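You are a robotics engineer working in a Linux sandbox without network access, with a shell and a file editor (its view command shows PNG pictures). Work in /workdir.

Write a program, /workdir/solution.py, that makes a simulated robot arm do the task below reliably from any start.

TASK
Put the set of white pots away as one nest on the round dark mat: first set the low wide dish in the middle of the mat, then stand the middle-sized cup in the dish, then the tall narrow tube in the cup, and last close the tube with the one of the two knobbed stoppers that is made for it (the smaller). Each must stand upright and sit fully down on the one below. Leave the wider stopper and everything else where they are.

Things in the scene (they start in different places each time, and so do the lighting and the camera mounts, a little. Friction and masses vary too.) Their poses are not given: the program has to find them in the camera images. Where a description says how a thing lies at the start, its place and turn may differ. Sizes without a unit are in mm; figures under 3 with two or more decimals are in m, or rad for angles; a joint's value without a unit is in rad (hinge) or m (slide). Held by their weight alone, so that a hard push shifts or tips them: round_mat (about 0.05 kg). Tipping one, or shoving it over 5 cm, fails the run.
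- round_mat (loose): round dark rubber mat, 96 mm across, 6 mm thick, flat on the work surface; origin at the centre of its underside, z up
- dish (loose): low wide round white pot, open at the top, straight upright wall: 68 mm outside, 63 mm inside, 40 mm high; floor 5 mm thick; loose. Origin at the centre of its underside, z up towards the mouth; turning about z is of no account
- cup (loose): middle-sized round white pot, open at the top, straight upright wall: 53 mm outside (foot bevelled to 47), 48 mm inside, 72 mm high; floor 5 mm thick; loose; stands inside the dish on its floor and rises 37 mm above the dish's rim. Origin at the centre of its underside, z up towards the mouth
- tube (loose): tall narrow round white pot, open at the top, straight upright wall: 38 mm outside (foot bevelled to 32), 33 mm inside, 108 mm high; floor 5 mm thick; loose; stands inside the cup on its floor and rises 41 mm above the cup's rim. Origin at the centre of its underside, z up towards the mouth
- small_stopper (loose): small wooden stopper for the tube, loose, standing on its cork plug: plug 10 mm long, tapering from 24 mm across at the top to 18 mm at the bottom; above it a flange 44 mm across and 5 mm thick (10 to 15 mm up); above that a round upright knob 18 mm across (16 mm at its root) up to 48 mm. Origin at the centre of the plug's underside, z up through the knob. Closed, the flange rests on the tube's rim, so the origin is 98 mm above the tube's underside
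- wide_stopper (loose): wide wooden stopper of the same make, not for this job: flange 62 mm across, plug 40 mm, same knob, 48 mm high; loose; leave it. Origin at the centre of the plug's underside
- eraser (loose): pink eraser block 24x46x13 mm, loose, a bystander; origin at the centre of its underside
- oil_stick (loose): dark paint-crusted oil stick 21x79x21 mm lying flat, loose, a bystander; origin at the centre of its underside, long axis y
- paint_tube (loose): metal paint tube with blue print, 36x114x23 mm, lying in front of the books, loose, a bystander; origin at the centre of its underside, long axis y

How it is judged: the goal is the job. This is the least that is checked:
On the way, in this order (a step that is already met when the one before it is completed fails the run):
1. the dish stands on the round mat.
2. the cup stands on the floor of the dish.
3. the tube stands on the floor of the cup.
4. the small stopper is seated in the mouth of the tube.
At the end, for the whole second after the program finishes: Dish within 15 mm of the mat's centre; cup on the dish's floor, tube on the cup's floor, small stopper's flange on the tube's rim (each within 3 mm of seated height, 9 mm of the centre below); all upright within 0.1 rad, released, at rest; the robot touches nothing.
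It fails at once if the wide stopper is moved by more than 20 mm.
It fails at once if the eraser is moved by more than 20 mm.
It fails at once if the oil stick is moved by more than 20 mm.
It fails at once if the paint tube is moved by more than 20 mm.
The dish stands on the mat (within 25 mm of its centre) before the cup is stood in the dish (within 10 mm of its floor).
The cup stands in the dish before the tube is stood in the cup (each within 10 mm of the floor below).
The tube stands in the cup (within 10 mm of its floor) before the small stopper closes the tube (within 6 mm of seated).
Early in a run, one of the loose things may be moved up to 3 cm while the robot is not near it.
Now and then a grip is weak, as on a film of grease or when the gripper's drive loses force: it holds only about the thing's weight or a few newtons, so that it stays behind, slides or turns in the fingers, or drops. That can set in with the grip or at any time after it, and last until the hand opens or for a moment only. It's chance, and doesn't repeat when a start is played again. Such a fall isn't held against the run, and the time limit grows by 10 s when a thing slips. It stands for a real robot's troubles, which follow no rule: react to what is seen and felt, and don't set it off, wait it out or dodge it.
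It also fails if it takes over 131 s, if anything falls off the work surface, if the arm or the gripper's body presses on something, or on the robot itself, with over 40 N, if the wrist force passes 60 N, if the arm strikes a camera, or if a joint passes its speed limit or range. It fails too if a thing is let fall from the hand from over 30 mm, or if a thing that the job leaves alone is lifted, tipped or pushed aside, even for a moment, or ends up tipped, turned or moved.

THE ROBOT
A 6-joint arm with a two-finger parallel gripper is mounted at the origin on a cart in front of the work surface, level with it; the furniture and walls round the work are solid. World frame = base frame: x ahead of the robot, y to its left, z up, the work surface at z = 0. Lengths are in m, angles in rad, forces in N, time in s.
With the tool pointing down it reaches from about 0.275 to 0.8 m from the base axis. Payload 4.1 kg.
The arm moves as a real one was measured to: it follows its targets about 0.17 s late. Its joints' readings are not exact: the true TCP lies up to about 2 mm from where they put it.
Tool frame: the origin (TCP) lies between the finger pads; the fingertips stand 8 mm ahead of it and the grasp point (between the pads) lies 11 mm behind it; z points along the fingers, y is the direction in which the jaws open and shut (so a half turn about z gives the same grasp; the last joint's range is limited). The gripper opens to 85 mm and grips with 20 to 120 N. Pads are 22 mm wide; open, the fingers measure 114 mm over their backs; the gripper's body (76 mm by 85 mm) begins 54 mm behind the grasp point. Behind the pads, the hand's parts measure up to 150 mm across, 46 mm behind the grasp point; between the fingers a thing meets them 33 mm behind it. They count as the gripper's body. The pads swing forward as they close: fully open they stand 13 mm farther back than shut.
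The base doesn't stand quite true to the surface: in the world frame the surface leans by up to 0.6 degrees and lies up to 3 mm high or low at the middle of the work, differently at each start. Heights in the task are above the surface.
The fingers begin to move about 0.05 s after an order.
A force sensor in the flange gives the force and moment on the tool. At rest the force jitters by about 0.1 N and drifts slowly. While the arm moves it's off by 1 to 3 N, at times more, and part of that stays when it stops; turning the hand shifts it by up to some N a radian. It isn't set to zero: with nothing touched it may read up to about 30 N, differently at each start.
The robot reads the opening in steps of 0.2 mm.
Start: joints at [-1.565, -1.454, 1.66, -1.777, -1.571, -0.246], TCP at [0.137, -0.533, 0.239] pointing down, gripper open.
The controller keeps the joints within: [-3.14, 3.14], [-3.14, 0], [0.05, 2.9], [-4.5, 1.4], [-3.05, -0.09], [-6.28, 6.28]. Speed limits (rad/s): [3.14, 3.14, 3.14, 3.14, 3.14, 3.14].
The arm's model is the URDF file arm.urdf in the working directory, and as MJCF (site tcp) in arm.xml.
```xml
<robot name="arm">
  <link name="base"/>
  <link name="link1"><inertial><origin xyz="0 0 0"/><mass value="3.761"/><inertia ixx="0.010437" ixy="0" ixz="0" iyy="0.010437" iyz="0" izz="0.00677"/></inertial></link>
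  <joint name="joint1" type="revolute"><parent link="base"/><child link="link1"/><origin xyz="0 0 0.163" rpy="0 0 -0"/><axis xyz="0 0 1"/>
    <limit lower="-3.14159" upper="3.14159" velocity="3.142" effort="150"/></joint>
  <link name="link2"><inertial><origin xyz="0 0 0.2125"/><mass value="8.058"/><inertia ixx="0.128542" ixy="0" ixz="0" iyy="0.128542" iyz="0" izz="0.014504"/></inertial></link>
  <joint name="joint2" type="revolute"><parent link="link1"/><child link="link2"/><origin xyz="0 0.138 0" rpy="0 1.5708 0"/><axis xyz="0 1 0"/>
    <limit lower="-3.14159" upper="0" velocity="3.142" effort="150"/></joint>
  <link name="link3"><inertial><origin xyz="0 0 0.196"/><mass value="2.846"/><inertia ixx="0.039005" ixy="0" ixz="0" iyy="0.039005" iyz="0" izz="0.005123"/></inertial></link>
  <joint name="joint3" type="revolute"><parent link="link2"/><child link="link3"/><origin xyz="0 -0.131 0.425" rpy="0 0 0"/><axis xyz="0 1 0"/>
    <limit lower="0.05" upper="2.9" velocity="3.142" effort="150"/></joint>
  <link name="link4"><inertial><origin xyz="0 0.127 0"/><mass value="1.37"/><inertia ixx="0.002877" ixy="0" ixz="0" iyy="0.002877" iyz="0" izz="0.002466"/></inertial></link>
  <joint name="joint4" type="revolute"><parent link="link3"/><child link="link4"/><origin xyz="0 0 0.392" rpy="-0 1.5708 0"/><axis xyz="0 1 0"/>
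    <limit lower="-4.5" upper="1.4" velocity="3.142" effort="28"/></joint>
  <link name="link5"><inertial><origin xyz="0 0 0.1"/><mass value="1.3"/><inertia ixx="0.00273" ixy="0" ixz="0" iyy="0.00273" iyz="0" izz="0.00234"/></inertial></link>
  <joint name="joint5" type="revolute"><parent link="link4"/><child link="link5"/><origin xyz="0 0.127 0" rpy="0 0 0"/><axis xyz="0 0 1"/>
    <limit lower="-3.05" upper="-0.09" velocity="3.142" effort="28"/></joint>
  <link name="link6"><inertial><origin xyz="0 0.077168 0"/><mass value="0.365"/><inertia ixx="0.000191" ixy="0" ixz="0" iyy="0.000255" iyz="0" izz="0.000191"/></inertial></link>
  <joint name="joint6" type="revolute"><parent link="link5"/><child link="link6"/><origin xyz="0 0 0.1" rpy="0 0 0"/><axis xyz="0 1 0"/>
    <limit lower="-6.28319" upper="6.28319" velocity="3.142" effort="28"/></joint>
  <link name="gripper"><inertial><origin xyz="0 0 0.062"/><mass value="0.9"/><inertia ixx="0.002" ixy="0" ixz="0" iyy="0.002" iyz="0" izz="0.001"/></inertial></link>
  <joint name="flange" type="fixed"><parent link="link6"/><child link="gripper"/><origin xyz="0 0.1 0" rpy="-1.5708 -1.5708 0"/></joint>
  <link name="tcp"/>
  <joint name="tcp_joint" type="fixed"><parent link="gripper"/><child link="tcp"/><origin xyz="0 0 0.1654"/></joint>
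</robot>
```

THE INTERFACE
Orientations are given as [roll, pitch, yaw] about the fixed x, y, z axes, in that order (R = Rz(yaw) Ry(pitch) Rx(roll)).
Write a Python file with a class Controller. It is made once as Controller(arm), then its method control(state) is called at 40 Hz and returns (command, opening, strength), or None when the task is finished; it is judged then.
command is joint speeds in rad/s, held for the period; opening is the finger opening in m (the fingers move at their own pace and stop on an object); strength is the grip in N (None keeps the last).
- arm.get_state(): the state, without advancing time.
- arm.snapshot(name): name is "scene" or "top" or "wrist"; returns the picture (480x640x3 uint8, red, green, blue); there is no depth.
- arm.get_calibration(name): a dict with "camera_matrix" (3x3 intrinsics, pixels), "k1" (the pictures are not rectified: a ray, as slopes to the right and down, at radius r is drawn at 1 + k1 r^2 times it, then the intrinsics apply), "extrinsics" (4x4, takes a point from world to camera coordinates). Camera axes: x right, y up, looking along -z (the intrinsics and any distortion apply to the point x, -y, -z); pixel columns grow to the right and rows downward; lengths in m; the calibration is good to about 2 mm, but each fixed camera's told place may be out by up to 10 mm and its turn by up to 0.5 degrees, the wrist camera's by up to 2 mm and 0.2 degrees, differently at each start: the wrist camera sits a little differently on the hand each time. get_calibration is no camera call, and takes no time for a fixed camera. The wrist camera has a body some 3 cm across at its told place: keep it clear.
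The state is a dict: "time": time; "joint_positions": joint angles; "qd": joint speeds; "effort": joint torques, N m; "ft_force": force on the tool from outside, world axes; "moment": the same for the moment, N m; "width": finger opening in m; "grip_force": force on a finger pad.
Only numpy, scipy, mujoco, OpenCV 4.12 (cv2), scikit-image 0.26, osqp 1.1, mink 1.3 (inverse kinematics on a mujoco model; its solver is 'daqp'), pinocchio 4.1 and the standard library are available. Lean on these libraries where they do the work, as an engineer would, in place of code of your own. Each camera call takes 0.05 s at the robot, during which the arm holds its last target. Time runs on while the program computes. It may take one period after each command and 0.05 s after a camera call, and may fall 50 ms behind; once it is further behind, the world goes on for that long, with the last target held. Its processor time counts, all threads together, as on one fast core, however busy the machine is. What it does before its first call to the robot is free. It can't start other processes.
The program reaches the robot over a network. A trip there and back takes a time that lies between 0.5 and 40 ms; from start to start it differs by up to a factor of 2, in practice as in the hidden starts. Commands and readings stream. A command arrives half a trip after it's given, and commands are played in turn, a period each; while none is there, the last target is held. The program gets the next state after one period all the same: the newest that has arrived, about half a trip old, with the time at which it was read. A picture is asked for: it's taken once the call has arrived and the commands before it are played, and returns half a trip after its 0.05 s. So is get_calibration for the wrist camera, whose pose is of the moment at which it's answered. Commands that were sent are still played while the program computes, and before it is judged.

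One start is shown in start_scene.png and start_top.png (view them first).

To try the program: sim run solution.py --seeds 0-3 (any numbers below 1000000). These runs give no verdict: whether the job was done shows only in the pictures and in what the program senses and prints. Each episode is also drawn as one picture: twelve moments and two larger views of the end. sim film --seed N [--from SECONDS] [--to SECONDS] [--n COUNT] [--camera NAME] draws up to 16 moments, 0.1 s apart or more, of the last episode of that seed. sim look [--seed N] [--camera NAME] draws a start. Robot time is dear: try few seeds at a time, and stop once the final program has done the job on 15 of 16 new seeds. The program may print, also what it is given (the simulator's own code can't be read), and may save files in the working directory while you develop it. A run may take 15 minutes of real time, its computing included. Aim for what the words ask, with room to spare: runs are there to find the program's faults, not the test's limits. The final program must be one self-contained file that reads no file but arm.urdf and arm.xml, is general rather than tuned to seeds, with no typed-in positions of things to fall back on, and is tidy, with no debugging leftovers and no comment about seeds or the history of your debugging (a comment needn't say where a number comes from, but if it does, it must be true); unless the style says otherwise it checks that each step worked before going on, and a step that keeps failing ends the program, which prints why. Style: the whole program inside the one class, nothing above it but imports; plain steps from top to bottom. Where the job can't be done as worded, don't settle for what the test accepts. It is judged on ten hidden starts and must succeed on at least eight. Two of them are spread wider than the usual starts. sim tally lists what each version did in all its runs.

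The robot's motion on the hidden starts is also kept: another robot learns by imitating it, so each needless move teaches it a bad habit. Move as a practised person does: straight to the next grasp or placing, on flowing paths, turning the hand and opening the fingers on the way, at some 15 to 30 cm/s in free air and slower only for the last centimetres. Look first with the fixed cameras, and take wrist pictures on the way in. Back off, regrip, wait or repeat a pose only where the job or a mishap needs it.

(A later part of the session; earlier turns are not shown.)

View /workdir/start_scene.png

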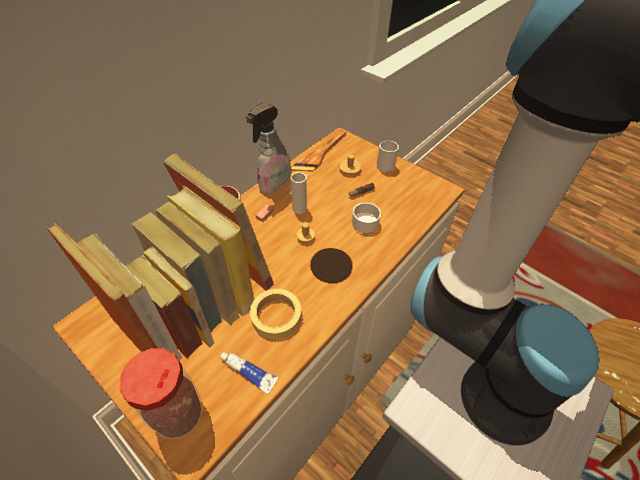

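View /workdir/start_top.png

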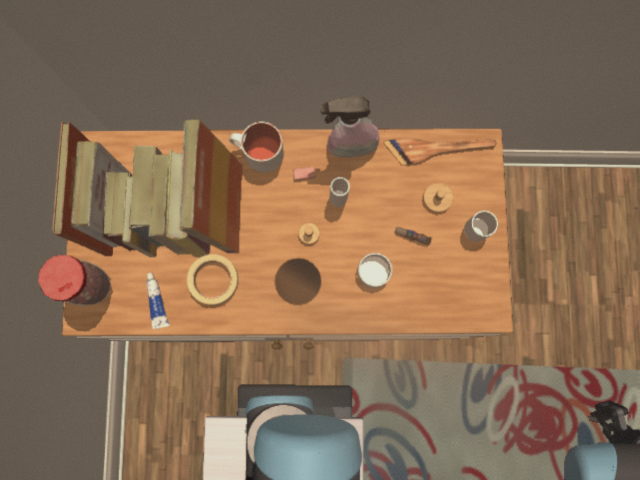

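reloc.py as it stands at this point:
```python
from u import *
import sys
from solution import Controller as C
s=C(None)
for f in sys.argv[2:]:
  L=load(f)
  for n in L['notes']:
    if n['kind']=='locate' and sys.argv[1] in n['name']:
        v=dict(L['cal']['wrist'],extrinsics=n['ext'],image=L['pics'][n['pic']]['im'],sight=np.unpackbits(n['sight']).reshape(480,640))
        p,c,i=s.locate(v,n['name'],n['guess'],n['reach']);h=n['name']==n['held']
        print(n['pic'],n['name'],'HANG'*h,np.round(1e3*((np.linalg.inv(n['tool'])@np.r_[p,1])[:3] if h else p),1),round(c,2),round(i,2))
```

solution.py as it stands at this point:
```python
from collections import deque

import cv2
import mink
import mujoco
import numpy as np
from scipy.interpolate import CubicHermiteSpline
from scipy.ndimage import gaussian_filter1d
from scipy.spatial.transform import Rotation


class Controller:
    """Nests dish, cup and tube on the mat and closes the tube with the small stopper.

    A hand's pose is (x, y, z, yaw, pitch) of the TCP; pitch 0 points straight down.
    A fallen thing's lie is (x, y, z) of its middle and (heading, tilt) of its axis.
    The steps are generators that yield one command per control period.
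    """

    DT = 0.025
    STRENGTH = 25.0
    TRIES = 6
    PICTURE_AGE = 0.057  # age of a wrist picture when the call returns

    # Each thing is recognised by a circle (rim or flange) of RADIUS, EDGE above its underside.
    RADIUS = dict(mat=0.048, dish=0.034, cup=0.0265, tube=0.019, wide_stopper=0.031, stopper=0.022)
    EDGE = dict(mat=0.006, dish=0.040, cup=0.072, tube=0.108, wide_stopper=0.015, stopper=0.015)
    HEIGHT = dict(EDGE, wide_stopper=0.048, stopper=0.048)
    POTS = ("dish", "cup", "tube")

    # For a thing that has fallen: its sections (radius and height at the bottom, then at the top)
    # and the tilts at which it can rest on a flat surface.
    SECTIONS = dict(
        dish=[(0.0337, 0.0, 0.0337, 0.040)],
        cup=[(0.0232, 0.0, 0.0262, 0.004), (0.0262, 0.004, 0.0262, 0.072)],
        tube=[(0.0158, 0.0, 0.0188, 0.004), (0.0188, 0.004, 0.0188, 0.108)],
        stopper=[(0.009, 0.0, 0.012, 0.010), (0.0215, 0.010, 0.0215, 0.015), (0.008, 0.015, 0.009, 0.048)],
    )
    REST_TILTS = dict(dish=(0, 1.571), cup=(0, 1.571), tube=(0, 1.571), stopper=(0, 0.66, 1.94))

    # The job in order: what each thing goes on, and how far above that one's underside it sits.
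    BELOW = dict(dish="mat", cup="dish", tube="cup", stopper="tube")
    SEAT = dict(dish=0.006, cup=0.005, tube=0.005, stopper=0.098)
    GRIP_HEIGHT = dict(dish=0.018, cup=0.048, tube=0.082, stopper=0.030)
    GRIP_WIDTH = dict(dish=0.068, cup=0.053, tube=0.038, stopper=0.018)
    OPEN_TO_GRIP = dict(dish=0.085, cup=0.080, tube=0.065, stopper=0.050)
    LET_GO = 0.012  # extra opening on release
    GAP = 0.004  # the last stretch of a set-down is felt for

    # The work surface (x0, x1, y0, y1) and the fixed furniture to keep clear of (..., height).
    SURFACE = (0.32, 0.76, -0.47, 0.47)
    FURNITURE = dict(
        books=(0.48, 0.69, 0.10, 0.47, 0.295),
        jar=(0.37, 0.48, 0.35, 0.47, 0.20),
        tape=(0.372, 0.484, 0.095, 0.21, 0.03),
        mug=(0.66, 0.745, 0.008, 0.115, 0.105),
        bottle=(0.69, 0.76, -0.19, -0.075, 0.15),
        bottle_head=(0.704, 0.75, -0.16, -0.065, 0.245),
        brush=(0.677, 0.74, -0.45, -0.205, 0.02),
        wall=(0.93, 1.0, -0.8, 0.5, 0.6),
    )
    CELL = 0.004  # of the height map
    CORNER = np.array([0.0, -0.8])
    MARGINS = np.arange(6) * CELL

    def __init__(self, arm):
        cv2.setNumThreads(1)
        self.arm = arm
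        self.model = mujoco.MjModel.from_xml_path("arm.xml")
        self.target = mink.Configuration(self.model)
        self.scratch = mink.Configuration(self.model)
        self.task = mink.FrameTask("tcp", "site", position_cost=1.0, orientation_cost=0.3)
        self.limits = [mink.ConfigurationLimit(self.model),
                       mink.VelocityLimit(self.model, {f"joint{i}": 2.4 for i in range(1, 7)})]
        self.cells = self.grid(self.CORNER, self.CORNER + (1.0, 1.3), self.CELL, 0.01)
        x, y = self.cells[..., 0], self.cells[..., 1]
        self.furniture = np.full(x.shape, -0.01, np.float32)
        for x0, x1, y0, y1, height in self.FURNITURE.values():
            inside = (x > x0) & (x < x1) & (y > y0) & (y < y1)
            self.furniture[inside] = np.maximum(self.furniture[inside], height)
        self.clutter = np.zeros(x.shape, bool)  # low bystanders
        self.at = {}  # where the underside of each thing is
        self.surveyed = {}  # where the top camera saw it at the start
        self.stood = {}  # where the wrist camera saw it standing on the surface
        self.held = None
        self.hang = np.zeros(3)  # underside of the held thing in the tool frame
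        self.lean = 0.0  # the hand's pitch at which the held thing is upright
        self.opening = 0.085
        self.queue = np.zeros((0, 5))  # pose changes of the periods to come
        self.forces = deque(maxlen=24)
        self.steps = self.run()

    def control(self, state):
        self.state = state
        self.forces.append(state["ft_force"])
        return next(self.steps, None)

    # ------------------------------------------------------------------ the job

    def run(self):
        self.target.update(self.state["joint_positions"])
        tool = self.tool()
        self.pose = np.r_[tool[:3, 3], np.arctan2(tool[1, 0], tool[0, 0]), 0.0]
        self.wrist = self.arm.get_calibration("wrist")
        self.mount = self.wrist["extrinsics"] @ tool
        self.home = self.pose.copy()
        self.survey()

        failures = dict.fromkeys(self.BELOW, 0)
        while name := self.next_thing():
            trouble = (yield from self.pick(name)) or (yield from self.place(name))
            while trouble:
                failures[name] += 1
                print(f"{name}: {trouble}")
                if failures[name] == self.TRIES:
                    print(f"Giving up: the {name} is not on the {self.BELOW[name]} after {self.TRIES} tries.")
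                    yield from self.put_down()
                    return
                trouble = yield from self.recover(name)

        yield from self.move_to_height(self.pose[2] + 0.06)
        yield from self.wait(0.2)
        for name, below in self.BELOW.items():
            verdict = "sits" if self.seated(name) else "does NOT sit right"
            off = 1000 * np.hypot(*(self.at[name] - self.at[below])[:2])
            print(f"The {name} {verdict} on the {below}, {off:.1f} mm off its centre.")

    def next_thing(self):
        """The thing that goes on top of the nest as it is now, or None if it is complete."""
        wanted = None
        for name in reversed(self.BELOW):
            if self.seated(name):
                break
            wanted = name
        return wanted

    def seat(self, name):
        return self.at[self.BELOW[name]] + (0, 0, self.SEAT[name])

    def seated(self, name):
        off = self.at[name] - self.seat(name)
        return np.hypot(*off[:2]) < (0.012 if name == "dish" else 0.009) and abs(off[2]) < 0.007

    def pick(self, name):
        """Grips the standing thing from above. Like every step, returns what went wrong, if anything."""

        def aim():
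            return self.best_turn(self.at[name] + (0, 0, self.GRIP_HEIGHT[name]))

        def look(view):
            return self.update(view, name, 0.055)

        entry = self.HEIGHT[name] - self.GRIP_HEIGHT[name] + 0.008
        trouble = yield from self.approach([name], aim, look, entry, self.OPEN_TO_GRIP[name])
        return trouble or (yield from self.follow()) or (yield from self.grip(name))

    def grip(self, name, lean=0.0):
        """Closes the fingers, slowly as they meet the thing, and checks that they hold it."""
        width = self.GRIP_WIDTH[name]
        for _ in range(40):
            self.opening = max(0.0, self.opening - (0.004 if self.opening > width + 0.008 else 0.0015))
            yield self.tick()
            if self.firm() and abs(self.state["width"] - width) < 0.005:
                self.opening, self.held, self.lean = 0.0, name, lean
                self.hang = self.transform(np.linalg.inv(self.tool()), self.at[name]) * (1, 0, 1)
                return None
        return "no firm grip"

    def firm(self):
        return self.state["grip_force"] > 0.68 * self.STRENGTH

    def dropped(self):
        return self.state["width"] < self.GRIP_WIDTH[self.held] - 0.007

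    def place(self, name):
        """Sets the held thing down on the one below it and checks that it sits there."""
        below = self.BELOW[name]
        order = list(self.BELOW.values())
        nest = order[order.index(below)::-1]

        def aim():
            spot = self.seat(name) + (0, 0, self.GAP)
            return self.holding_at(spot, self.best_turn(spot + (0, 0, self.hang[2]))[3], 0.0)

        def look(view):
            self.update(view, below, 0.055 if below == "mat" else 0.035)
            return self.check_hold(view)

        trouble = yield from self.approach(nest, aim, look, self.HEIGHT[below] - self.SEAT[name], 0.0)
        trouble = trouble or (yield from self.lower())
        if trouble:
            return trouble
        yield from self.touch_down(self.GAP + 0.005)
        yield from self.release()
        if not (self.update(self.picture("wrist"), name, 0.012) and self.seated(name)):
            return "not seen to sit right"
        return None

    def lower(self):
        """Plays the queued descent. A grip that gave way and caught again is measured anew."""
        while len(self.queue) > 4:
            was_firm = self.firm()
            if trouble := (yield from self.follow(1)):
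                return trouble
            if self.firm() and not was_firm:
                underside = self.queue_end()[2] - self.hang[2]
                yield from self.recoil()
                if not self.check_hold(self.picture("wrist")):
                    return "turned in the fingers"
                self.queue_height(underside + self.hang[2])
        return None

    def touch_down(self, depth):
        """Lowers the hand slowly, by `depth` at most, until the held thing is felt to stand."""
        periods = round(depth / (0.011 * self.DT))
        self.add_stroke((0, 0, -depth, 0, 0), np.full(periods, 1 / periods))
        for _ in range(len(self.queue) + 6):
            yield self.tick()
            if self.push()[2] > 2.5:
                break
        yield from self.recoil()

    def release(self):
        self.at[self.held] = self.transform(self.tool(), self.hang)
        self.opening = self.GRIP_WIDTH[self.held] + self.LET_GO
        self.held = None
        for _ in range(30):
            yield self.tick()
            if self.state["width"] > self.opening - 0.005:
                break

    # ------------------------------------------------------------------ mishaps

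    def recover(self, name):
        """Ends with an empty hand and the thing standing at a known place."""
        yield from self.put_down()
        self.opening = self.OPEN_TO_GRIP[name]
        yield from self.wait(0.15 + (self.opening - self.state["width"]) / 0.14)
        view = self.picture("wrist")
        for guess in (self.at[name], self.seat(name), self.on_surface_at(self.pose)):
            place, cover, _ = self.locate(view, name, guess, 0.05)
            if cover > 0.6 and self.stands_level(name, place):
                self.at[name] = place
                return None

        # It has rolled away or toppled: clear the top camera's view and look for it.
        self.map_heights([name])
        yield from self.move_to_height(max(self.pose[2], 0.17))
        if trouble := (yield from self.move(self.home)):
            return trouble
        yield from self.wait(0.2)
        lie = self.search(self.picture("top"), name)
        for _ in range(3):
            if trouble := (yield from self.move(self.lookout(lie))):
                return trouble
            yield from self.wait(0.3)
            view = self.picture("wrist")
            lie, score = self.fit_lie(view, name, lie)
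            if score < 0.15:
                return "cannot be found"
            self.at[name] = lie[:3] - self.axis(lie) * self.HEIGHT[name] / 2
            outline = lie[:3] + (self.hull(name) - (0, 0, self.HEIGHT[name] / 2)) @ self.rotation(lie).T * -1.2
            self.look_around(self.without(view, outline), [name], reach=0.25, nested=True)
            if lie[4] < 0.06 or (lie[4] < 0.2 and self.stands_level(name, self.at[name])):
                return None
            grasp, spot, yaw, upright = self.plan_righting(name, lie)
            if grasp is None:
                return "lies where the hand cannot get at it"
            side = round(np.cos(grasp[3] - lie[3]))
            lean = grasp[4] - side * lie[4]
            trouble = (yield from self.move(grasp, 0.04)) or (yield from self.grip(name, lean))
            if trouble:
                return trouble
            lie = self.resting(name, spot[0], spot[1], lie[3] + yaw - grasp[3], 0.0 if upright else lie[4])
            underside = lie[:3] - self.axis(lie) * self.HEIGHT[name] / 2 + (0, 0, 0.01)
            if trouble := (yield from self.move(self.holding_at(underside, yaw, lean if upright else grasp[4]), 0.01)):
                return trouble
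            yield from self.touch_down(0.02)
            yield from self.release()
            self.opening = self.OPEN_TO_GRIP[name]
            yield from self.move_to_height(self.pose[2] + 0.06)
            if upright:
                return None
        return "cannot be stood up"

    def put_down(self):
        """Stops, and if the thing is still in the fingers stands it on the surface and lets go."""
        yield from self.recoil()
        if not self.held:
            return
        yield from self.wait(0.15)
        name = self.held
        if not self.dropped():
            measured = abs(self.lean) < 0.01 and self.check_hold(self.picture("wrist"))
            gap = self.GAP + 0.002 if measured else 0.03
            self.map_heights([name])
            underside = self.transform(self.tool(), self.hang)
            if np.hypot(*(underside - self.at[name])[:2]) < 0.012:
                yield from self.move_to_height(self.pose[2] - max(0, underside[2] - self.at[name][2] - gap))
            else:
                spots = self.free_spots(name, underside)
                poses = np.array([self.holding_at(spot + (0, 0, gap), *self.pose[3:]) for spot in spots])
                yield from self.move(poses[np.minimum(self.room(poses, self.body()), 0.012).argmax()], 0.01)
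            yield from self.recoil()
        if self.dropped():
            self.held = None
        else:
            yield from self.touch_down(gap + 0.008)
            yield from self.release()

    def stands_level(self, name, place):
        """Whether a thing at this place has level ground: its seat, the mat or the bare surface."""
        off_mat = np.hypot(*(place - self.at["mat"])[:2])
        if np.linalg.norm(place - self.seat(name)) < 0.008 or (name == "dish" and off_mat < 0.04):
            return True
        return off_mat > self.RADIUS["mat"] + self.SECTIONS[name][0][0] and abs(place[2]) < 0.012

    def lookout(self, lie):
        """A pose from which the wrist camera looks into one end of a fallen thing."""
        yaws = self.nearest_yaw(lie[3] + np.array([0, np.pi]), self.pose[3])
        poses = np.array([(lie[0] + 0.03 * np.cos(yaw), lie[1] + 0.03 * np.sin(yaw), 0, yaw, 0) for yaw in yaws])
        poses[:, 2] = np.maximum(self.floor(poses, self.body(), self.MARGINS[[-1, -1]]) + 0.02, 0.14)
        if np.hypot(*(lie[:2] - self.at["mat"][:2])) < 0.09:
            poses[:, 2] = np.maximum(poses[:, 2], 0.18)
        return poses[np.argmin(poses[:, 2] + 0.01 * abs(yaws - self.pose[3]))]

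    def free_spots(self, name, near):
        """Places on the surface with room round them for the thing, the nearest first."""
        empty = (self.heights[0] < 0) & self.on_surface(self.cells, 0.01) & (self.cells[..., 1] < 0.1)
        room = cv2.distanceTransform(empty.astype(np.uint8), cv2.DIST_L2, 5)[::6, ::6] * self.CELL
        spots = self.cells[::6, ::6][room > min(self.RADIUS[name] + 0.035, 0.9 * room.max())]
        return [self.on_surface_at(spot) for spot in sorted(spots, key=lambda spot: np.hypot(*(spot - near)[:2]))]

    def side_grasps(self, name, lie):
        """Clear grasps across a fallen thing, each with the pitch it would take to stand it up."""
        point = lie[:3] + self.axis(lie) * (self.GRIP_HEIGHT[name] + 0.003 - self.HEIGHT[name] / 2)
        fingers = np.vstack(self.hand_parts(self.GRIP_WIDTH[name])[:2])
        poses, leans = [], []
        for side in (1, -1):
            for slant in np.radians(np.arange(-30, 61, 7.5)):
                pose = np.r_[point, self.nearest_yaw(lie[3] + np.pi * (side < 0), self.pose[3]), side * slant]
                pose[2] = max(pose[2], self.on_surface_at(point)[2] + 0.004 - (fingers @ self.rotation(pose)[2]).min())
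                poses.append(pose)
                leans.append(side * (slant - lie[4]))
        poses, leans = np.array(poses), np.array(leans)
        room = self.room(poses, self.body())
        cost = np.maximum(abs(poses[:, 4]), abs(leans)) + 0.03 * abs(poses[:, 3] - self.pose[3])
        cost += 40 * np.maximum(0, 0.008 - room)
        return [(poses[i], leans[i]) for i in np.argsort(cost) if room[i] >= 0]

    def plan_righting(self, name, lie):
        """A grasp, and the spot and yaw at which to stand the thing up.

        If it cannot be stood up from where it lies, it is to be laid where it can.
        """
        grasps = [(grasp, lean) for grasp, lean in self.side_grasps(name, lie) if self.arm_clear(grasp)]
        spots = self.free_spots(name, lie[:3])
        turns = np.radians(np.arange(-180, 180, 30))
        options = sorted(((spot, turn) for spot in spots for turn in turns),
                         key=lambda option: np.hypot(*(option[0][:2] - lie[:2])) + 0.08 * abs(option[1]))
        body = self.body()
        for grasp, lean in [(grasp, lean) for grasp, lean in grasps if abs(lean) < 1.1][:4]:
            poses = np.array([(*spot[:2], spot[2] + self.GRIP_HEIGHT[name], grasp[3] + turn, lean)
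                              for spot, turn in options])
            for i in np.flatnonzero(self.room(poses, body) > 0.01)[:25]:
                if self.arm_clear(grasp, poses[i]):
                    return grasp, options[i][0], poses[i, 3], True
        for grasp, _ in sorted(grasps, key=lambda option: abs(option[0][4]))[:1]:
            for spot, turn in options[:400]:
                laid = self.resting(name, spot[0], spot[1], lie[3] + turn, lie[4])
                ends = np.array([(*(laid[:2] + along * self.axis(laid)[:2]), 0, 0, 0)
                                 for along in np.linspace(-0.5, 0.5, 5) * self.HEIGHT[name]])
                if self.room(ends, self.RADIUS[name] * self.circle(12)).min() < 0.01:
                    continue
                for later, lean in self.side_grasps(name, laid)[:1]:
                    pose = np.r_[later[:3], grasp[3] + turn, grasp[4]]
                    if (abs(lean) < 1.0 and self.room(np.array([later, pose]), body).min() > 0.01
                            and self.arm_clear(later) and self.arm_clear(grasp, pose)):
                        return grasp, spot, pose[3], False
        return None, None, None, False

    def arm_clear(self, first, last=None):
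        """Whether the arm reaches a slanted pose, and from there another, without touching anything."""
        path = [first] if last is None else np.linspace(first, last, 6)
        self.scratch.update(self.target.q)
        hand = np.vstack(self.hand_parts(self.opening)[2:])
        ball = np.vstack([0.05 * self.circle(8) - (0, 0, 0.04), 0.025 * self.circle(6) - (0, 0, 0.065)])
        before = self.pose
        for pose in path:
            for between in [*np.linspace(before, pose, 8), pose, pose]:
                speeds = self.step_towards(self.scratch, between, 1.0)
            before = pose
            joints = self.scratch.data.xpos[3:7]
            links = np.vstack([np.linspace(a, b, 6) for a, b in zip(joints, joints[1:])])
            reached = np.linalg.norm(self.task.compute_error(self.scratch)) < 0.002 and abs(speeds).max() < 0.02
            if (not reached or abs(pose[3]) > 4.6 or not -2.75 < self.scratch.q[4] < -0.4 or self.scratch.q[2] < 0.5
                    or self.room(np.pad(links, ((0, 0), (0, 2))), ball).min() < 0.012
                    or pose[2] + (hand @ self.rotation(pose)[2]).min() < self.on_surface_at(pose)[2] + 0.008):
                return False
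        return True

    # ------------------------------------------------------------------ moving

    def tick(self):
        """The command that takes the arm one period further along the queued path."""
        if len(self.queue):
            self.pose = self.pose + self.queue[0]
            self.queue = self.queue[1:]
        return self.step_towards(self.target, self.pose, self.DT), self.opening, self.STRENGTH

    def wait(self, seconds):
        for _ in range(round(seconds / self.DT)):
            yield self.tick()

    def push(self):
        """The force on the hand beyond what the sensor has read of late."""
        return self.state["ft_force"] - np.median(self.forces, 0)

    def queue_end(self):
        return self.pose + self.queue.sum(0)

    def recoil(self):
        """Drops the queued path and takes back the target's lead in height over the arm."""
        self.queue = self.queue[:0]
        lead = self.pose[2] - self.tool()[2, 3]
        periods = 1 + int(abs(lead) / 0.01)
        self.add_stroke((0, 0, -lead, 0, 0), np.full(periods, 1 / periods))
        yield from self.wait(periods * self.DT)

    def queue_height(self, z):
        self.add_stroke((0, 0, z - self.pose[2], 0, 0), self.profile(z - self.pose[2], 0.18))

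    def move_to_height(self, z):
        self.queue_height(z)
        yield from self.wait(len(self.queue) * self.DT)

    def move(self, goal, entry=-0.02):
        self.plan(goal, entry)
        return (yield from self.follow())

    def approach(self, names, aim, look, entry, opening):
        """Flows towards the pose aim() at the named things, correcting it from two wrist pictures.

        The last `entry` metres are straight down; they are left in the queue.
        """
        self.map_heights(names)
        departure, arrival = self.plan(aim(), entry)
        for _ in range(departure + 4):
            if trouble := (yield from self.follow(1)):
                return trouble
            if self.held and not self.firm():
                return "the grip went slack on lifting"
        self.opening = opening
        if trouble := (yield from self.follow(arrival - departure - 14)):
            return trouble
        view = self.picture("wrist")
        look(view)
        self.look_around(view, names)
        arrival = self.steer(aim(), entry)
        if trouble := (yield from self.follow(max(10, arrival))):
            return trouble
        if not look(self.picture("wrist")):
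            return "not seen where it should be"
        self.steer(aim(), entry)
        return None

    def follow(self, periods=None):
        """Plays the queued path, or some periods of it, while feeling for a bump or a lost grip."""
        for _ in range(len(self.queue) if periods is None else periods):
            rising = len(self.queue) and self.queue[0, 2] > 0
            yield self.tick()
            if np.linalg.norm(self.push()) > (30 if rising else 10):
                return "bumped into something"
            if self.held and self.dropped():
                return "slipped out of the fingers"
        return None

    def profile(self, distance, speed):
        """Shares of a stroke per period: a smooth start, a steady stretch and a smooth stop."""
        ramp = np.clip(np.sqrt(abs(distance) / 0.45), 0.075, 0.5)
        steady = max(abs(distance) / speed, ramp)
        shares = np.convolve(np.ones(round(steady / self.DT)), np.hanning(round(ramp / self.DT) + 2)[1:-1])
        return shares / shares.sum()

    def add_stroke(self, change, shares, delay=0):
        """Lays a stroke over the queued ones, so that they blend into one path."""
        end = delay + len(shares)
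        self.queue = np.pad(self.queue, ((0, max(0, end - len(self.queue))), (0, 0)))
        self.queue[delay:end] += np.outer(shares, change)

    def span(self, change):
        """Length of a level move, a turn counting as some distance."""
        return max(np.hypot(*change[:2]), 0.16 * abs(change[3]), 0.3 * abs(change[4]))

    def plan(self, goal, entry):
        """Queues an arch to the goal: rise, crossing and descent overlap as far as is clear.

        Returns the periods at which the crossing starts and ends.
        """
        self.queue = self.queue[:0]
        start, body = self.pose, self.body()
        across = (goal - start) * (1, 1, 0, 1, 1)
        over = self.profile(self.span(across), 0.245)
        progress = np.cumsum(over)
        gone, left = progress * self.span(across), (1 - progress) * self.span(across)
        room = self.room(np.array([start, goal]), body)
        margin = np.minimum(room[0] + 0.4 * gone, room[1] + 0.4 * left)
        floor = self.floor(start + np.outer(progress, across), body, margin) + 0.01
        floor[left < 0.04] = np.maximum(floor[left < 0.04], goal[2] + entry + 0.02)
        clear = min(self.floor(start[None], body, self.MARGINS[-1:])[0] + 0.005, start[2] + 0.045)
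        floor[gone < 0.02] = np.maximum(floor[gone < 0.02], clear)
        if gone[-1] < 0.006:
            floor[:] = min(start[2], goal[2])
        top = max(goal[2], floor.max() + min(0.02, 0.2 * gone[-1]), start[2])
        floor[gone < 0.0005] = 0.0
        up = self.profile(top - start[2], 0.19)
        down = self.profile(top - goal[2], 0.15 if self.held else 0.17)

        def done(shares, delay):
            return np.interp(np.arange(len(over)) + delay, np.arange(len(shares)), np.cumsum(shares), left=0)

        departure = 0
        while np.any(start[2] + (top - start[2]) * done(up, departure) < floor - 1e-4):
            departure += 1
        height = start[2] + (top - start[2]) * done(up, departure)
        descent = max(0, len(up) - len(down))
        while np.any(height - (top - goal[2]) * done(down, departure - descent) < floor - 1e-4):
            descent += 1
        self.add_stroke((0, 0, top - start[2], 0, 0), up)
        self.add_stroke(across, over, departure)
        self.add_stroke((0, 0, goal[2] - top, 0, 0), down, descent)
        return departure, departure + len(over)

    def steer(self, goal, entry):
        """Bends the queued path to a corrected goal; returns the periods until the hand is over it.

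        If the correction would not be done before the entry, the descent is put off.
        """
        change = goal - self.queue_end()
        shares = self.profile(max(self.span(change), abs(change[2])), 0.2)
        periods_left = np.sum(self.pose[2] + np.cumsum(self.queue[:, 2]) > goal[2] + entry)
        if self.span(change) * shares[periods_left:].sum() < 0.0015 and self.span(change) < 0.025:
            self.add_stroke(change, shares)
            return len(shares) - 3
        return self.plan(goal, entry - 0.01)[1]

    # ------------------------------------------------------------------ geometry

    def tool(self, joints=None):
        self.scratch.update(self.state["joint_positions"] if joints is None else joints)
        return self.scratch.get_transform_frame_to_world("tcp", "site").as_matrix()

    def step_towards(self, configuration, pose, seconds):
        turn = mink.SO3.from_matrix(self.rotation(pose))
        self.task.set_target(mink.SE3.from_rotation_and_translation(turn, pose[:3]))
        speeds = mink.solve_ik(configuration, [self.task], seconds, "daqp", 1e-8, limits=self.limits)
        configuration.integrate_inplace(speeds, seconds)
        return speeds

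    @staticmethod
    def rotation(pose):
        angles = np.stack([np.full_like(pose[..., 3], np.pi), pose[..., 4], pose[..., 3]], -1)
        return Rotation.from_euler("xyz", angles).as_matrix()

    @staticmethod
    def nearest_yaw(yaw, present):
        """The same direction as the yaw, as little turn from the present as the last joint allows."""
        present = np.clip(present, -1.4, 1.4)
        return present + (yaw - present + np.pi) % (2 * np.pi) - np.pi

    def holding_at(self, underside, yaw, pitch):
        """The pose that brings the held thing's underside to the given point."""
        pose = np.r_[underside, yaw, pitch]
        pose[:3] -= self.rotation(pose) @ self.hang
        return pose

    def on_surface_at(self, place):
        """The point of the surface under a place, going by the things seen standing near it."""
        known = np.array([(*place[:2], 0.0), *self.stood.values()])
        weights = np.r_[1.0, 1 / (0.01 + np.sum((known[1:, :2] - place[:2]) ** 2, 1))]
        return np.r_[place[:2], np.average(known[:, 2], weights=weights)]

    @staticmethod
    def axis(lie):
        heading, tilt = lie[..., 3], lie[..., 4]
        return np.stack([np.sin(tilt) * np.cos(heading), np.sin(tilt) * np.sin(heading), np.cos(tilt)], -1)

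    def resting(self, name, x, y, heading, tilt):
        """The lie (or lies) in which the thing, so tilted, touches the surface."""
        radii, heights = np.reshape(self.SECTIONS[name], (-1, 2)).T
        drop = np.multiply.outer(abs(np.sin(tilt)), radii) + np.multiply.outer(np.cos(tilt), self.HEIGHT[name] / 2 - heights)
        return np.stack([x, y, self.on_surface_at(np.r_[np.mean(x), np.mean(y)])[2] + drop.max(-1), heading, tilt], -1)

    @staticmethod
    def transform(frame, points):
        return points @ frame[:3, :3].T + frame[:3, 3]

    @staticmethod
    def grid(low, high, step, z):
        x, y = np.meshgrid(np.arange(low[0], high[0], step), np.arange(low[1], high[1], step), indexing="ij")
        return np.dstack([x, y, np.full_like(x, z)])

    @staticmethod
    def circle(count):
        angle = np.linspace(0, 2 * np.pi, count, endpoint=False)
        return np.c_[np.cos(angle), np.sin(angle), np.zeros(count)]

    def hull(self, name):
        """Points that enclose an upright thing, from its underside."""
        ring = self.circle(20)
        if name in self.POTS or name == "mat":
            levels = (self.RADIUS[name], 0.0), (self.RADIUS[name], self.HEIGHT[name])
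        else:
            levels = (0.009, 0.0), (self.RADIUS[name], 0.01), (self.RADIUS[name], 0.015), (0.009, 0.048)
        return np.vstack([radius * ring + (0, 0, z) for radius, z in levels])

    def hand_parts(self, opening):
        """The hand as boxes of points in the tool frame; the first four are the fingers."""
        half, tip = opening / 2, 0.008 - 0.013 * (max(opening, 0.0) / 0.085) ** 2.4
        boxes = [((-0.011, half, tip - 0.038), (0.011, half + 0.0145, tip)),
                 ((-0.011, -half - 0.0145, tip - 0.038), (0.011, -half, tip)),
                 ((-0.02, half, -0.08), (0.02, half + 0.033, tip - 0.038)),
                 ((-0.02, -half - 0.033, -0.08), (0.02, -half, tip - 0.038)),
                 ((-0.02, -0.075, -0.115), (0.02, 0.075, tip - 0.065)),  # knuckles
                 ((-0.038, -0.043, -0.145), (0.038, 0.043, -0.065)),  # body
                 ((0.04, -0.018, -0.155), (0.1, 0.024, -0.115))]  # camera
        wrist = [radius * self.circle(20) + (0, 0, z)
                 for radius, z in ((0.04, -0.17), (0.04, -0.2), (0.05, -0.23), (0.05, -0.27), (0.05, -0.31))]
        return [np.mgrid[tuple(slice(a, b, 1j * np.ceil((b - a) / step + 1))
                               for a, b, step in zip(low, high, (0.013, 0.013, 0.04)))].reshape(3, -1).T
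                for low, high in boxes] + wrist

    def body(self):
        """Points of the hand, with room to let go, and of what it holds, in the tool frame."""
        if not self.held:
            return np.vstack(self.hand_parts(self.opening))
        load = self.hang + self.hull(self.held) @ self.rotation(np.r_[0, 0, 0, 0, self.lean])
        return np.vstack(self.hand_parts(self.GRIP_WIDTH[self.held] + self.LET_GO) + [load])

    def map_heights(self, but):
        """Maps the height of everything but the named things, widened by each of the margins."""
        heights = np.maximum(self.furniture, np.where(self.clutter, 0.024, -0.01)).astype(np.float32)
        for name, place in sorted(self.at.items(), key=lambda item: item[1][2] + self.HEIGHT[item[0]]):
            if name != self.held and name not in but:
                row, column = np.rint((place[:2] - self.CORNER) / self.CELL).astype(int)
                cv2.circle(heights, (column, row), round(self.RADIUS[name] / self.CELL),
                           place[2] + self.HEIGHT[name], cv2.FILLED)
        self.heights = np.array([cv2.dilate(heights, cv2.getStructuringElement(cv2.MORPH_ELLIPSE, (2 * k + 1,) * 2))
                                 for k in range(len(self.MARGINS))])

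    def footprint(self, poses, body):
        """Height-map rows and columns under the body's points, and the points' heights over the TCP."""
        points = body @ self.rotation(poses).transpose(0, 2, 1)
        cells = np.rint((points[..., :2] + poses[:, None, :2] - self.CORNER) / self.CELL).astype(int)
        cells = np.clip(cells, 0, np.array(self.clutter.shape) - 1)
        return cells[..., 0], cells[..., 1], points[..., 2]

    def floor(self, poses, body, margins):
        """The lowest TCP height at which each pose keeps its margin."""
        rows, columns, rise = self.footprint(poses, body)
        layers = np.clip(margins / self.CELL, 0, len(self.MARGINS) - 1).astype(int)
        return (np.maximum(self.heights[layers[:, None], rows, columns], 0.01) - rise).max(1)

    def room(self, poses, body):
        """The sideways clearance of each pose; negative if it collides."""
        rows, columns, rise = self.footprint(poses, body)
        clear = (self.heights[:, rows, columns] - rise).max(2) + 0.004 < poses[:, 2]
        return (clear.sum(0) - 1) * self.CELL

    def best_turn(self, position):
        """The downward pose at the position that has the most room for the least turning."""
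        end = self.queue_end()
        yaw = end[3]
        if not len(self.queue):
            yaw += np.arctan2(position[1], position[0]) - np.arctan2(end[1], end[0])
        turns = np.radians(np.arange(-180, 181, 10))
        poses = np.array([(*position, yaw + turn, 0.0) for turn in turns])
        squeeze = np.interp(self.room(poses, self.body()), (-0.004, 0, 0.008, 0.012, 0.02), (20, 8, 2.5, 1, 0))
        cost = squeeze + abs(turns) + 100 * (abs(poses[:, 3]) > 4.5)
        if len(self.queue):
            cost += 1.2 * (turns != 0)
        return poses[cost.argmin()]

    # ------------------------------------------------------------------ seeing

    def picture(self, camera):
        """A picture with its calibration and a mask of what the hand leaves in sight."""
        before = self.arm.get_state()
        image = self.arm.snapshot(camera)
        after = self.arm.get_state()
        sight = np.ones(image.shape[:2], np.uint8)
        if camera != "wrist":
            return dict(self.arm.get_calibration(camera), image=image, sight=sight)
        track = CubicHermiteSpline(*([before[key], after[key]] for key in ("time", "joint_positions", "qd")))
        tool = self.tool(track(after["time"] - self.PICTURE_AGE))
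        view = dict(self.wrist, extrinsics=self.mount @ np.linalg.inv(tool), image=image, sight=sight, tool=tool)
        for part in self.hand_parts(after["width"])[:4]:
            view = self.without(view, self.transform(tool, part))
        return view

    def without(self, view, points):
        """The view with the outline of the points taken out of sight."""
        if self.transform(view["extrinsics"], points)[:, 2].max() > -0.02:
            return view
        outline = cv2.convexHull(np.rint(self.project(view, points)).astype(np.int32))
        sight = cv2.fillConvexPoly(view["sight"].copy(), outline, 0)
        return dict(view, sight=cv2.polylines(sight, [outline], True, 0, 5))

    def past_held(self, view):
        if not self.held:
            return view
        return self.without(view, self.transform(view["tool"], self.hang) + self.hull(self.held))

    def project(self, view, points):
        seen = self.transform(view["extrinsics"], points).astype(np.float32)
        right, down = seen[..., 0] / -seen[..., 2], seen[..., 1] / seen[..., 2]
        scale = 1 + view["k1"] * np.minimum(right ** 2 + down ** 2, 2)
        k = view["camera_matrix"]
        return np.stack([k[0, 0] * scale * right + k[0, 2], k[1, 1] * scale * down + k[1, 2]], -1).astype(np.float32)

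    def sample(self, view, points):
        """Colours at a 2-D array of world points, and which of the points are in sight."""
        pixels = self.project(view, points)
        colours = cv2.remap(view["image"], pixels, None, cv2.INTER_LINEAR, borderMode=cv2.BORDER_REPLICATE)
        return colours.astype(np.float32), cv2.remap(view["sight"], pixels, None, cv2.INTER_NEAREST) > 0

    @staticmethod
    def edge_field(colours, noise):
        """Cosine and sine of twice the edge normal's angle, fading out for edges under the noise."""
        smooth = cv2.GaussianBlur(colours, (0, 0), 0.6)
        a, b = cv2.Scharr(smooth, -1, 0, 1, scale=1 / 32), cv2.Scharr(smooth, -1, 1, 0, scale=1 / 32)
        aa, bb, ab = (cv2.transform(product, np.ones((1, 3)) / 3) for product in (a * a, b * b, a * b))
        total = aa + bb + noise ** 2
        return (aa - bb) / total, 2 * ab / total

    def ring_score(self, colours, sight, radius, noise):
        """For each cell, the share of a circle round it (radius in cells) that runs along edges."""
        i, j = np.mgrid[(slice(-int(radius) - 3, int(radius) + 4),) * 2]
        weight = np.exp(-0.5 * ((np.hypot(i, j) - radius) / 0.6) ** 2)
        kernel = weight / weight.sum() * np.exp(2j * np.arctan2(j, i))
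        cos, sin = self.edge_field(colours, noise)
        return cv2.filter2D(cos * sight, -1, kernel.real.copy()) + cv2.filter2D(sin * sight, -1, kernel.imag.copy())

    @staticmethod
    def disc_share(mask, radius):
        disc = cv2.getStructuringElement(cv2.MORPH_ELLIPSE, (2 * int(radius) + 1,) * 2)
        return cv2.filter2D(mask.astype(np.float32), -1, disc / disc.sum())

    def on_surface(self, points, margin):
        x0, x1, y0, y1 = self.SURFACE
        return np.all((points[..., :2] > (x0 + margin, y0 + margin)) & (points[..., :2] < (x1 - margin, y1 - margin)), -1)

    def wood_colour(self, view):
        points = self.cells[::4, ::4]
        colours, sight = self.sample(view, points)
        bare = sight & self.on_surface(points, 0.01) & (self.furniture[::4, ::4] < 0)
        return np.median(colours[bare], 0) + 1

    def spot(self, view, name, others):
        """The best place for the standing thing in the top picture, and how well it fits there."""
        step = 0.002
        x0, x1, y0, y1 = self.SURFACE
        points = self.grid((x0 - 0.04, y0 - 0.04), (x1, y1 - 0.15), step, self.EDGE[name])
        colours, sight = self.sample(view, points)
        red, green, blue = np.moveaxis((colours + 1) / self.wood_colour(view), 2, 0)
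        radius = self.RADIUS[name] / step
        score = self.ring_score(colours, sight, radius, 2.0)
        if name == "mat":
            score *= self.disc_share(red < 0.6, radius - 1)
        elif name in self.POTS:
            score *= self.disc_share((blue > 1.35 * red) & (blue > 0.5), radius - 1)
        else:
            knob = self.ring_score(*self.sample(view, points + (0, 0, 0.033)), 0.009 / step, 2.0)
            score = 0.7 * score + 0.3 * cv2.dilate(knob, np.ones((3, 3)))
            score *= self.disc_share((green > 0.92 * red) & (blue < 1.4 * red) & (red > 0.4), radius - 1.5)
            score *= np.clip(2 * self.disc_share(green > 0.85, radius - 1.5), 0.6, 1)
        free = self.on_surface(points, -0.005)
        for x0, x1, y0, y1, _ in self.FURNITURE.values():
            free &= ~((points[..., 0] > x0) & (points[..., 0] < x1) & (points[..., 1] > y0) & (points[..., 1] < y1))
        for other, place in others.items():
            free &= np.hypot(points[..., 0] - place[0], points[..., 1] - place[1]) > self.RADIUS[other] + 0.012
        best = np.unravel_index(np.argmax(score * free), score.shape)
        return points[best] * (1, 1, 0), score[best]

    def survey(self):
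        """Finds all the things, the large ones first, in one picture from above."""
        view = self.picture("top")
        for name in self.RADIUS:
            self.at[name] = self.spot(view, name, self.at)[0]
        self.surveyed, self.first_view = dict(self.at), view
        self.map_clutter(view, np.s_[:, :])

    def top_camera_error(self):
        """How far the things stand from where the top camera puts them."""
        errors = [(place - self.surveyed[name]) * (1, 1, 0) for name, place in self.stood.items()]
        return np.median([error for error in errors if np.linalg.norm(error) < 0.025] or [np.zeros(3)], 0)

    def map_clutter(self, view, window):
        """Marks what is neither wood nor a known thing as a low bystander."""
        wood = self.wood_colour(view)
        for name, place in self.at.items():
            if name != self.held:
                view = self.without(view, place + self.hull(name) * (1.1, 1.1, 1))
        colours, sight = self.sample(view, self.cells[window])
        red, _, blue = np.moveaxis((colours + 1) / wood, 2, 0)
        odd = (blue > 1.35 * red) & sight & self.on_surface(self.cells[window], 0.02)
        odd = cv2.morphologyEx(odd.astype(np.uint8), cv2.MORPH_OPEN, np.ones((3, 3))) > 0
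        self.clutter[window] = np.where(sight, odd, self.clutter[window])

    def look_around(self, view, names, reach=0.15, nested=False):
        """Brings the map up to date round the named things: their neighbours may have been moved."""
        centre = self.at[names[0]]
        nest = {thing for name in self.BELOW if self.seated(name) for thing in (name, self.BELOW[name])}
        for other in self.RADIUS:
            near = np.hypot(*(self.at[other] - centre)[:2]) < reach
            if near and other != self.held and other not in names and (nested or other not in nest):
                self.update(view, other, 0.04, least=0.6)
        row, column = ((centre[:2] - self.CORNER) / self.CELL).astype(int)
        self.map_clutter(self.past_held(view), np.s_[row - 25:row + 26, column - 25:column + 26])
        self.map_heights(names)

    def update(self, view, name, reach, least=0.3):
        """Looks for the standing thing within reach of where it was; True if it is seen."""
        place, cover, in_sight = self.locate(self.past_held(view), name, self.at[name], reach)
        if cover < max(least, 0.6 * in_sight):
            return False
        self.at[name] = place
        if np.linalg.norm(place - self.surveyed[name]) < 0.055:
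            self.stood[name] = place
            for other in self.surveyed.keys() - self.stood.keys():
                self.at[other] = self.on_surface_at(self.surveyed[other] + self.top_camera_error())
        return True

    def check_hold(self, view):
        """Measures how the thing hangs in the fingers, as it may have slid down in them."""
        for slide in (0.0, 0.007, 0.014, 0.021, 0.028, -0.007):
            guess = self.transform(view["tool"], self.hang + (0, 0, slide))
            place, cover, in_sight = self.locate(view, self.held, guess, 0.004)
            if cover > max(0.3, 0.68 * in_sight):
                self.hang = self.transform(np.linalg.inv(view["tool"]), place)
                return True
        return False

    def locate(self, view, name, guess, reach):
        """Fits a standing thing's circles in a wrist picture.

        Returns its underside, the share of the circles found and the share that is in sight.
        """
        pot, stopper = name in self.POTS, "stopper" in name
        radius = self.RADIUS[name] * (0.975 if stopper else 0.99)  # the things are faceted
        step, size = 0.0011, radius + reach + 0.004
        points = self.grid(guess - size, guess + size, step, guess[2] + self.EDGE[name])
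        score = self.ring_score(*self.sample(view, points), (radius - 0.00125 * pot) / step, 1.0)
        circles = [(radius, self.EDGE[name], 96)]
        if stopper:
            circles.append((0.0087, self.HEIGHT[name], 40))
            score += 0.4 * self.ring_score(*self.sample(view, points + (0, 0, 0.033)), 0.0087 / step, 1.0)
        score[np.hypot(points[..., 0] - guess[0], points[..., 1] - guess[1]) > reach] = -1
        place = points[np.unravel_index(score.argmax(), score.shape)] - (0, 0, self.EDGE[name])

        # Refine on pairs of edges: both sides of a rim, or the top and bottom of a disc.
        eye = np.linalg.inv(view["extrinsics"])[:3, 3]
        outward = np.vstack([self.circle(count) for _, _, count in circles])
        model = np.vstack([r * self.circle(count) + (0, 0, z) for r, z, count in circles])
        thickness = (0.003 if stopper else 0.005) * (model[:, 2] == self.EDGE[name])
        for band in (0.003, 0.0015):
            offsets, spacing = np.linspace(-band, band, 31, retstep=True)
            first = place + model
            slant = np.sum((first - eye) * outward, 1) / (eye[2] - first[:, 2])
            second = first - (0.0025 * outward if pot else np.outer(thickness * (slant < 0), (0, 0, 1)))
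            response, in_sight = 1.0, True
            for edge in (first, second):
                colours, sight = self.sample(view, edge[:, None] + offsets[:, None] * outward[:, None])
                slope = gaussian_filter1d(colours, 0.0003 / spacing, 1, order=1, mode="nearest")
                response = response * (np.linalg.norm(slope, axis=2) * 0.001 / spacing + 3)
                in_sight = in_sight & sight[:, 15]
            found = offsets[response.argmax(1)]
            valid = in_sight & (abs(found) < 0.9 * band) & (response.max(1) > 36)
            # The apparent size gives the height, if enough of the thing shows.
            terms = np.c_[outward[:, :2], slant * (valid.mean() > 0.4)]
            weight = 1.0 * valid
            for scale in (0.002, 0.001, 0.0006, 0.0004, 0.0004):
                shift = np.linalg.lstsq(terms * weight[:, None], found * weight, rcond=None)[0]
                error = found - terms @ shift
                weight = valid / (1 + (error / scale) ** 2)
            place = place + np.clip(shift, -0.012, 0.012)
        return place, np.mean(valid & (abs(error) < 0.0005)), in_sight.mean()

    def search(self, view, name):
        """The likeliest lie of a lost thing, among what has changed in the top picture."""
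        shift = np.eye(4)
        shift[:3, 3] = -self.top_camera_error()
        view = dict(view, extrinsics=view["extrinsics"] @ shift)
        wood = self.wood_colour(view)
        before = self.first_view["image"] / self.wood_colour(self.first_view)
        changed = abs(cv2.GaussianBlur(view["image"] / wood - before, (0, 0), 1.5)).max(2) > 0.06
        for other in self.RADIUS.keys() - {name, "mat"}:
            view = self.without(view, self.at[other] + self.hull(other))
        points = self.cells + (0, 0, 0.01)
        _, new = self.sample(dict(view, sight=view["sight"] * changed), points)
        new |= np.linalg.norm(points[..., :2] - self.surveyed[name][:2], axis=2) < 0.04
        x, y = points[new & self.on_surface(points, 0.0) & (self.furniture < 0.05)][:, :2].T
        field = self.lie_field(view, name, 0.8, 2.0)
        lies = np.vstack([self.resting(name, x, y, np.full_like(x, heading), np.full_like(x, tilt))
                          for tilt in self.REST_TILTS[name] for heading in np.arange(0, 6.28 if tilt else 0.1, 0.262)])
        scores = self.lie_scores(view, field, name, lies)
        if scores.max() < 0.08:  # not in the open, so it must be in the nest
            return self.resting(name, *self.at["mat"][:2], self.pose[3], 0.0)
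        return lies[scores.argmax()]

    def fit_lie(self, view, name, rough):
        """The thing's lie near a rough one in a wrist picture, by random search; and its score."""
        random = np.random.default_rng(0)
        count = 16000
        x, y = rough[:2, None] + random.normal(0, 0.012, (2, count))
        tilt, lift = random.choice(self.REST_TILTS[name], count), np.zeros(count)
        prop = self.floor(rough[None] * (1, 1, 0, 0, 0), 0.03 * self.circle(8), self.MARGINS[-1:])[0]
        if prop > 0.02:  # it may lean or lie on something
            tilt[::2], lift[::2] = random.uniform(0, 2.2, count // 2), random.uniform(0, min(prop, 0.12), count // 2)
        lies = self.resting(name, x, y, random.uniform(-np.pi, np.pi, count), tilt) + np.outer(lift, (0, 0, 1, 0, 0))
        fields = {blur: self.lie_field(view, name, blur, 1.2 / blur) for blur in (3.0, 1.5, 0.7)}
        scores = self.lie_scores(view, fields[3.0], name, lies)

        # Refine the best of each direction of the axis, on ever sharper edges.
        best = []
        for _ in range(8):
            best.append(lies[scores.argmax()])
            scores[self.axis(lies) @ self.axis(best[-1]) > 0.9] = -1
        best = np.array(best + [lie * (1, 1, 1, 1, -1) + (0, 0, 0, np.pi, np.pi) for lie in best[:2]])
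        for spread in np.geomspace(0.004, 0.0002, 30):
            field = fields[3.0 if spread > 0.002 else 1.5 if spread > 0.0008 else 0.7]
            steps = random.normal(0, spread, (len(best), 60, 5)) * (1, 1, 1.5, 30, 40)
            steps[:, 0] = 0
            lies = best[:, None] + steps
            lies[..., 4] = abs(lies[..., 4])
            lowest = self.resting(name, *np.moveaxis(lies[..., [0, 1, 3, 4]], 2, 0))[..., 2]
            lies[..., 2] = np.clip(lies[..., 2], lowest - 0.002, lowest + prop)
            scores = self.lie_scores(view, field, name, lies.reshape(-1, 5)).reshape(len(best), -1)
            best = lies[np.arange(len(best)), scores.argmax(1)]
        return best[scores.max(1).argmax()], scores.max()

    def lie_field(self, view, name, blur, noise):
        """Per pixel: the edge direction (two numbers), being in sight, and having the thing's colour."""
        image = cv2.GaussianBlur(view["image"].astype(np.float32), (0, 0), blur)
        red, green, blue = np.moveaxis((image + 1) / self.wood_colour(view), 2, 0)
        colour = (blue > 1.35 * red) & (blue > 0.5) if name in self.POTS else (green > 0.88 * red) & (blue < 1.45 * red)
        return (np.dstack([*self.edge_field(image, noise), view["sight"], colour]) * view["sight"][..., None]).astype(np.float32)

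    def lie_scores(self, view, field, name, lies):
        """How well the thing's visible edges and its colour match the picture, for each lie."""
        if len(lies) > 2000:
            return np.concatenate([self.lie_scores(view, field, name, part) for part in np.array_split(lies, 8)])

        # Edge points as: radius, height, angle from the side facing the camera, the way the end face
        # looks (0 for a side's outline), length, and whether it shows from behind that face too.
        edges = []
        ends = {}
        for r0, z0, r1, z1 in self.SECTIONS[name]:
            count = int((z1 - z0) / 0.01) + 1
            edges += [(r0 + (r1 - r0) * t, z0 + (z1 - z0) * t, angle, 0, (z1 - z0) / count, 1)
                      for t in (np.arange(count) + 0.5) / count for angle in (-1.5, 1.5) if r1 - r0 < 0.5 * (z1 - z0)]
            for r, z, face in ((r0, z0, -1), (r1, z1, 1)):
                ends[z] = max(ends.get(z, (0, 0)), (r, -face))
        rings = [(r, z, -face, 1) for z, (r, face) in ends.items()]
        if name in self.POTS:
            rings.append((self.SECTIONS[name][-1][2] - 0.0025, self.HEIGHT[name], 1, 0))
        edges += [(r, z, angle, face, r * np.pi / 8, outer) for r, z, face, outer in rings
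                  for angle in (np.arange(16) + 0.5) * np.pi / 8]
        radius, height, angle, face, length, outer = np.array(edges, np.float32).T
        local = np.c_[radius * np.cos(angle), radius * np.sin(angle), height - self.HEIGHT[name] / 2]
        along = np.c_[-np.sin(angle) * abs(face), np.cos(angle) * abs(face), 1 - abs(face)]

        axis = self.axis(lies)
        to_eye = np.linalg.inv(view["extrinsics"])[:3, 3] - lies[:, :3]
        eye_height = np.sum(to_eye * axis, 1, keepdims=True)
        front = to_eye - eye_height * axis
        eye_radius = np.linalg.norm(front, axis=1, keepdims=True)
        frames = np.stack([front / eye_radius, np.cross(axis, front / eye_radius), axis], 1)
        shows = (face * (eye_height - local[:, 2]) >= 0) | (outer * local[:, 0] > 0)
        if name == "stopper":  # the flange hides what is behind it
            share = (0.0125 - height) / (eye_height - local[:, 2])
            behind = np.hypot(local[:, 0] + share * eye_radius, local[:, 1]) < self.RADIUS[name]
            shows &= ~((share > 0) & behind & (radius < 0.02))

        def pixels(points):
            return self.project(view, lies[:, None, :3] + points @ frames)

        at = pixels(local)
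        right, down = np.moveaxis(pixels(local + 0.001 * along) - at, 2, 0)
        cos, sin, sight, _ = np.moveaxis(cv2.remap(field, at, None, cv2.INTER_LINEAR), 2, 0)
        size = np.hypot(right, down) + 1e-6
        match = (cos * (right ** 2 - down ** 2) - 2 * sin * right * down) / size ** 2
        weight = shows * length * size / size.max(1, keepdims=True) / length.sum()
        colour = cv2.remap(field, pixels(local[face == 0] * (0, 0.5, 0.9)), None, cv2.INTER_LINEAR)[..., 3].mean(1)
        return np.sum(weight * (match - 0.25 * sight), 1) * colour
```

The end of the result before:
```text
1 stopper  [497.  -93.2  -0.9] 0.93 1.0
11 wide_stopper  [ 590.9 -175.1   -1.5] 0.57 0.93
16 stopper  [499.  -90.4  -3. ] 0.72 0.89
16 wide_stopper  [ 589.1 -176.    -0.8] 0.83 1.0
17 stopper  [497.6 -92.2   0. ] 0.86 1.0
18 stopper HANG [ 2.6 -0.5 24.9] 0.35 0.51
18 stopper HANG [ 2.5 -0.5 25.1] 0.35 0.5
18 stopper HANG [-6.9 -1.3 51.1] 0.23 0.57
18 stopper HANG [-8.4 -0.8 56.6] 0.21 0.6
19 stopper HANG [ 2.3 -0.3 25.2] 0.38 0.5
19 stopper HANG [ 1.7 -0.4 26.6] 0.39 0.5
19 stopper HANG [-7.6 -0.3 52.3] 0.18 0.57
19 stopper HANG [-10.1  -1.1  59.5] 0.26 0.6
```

```bash
cd /workdir; sed -i 's/((-0.02, half, -0.08), (0.02, half + 0.033/((-0.02, half + 0.005, -0.08), (0.02, half + 0.033/; s/(0.02, -half, tip - 0.038))/(0.02, -half - 0.005, tip - 0.038))/; s/0.68 \* in_sight/0.6 * in_sight/' solution.py; python reloc.py stopper data/r1799216308161962277.pkl | grep HANG; cat solution.py wrap.py > dev.py; time sim run dev.py --seeds 1-4
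```

```text
18 stopper HANG [ 2.6 -0.5 24.9] 0.35 0.51
18 stopper HANG [ 2.5 -0.5 25.1] 0.35 0.5
18 stopper HANG [-6.9 -1.3 51.1] 0.23 0.57
18 stopper HANG [-8.4 -0.8 56.6] 0.21 0.6
19 stopper HANG [ 2.3 -0.3 25.2] 0.38 0.5
19 stopper HANG [ 1.7 -0.4 26.6] 0.39 0.5
19 stopper HANG [-7.6 -0.3 52.3] 0.18 0.57
19 stopper HANG [-10.1  -1.1  59.5] 0.26 0.6
seed 1: ran (28.3 s, 0.19 s of it while the program computed)
  peaks (forces smoothed over 0.04 s; joint_speed as a share of its limit): {'wrist_N': 25.42, 'joint_speed': 0.22}
  printed:
    data/r1799217106026801841.pkl
    dish: the grip went slack on lifting
       (t=4.75)
    The dish sits on the mat, 1.2 mm off its centre.
    The cup sits on the dish, 0.6 mm off its centre.
    The tube sits on the cup, 0.3 mm off its centre.
    The stopper sits on the tube, 0.4 mm off its centre.
seed 2: stopped at 31.26 s: the arm or the gripper's body pressed on something with over 40 N (gripper body on cup_c5) (31.26 s, 0.94 s of it while the program computed)
  peaks (forces smoothed over 0.04 s; joint_speed as a share of its limit): {'wrist_N': 47.33, 'joint_speed': 0.23}
  printed:
    data/r1799217105765154976.pkl
    cup: not seen to sit right
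       (t=10.82)
    tube: bumped into something
       (t=16.49)
seed 3: stopped at 54.00 s: the arm or the gripper's body pressed on something with over 40 N (gripper body/arm wrist3 on cup_c7) (54.0 s, 0.76 s of it while the program computed)
  peaks (forces smoothed over 0.04 s; joint_speed as a share of its limit): {'wrist_N': 56.74, 'joint_speed': 0.53}
  printed:
    data/r1799217106160750042.pkl
    cup: bumped into something
       (t=10.56)
    cup: bumped into something
       (t=17.08)
    tube: bumped into something
       (t=36.77)
    cup: not seen to sit right
       (t=44.54)
seed 4: ran (27.99 s, 0.2 s of it while the program computed)
  peaks (forces smoothed over 0.04 s; joint_speed as a share of its limit): {'wrist_N': 19.81, 'joint_speed': 0.25}
  printed:
    data/r1799217106581336788.pkl
    cup: the grip went slack on lifting
       (t=8.52)
    The dish sits on the mat, 0.5 mm off its centre.
    The cup sits on the dish, 1.3 mm off its centre.
    The tube sits on the cup, 1.2 mm off its centre.
    The stopper sits on the tube, 0.4 mm off its centre.
seed 1 drawn, picture: /workdir/pics/film_8_1.png
seed 2 drawn, picture: /workdir/pics/film_8_2.png
seed 3 drawn, picture: /workdir/pics/film_8_3.png
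seed 4 drawn, picture: /workdir/pics/film_8_4.png
4 run

real	1m53.110s
user	0m0.046s
sys	0m0.016s
```

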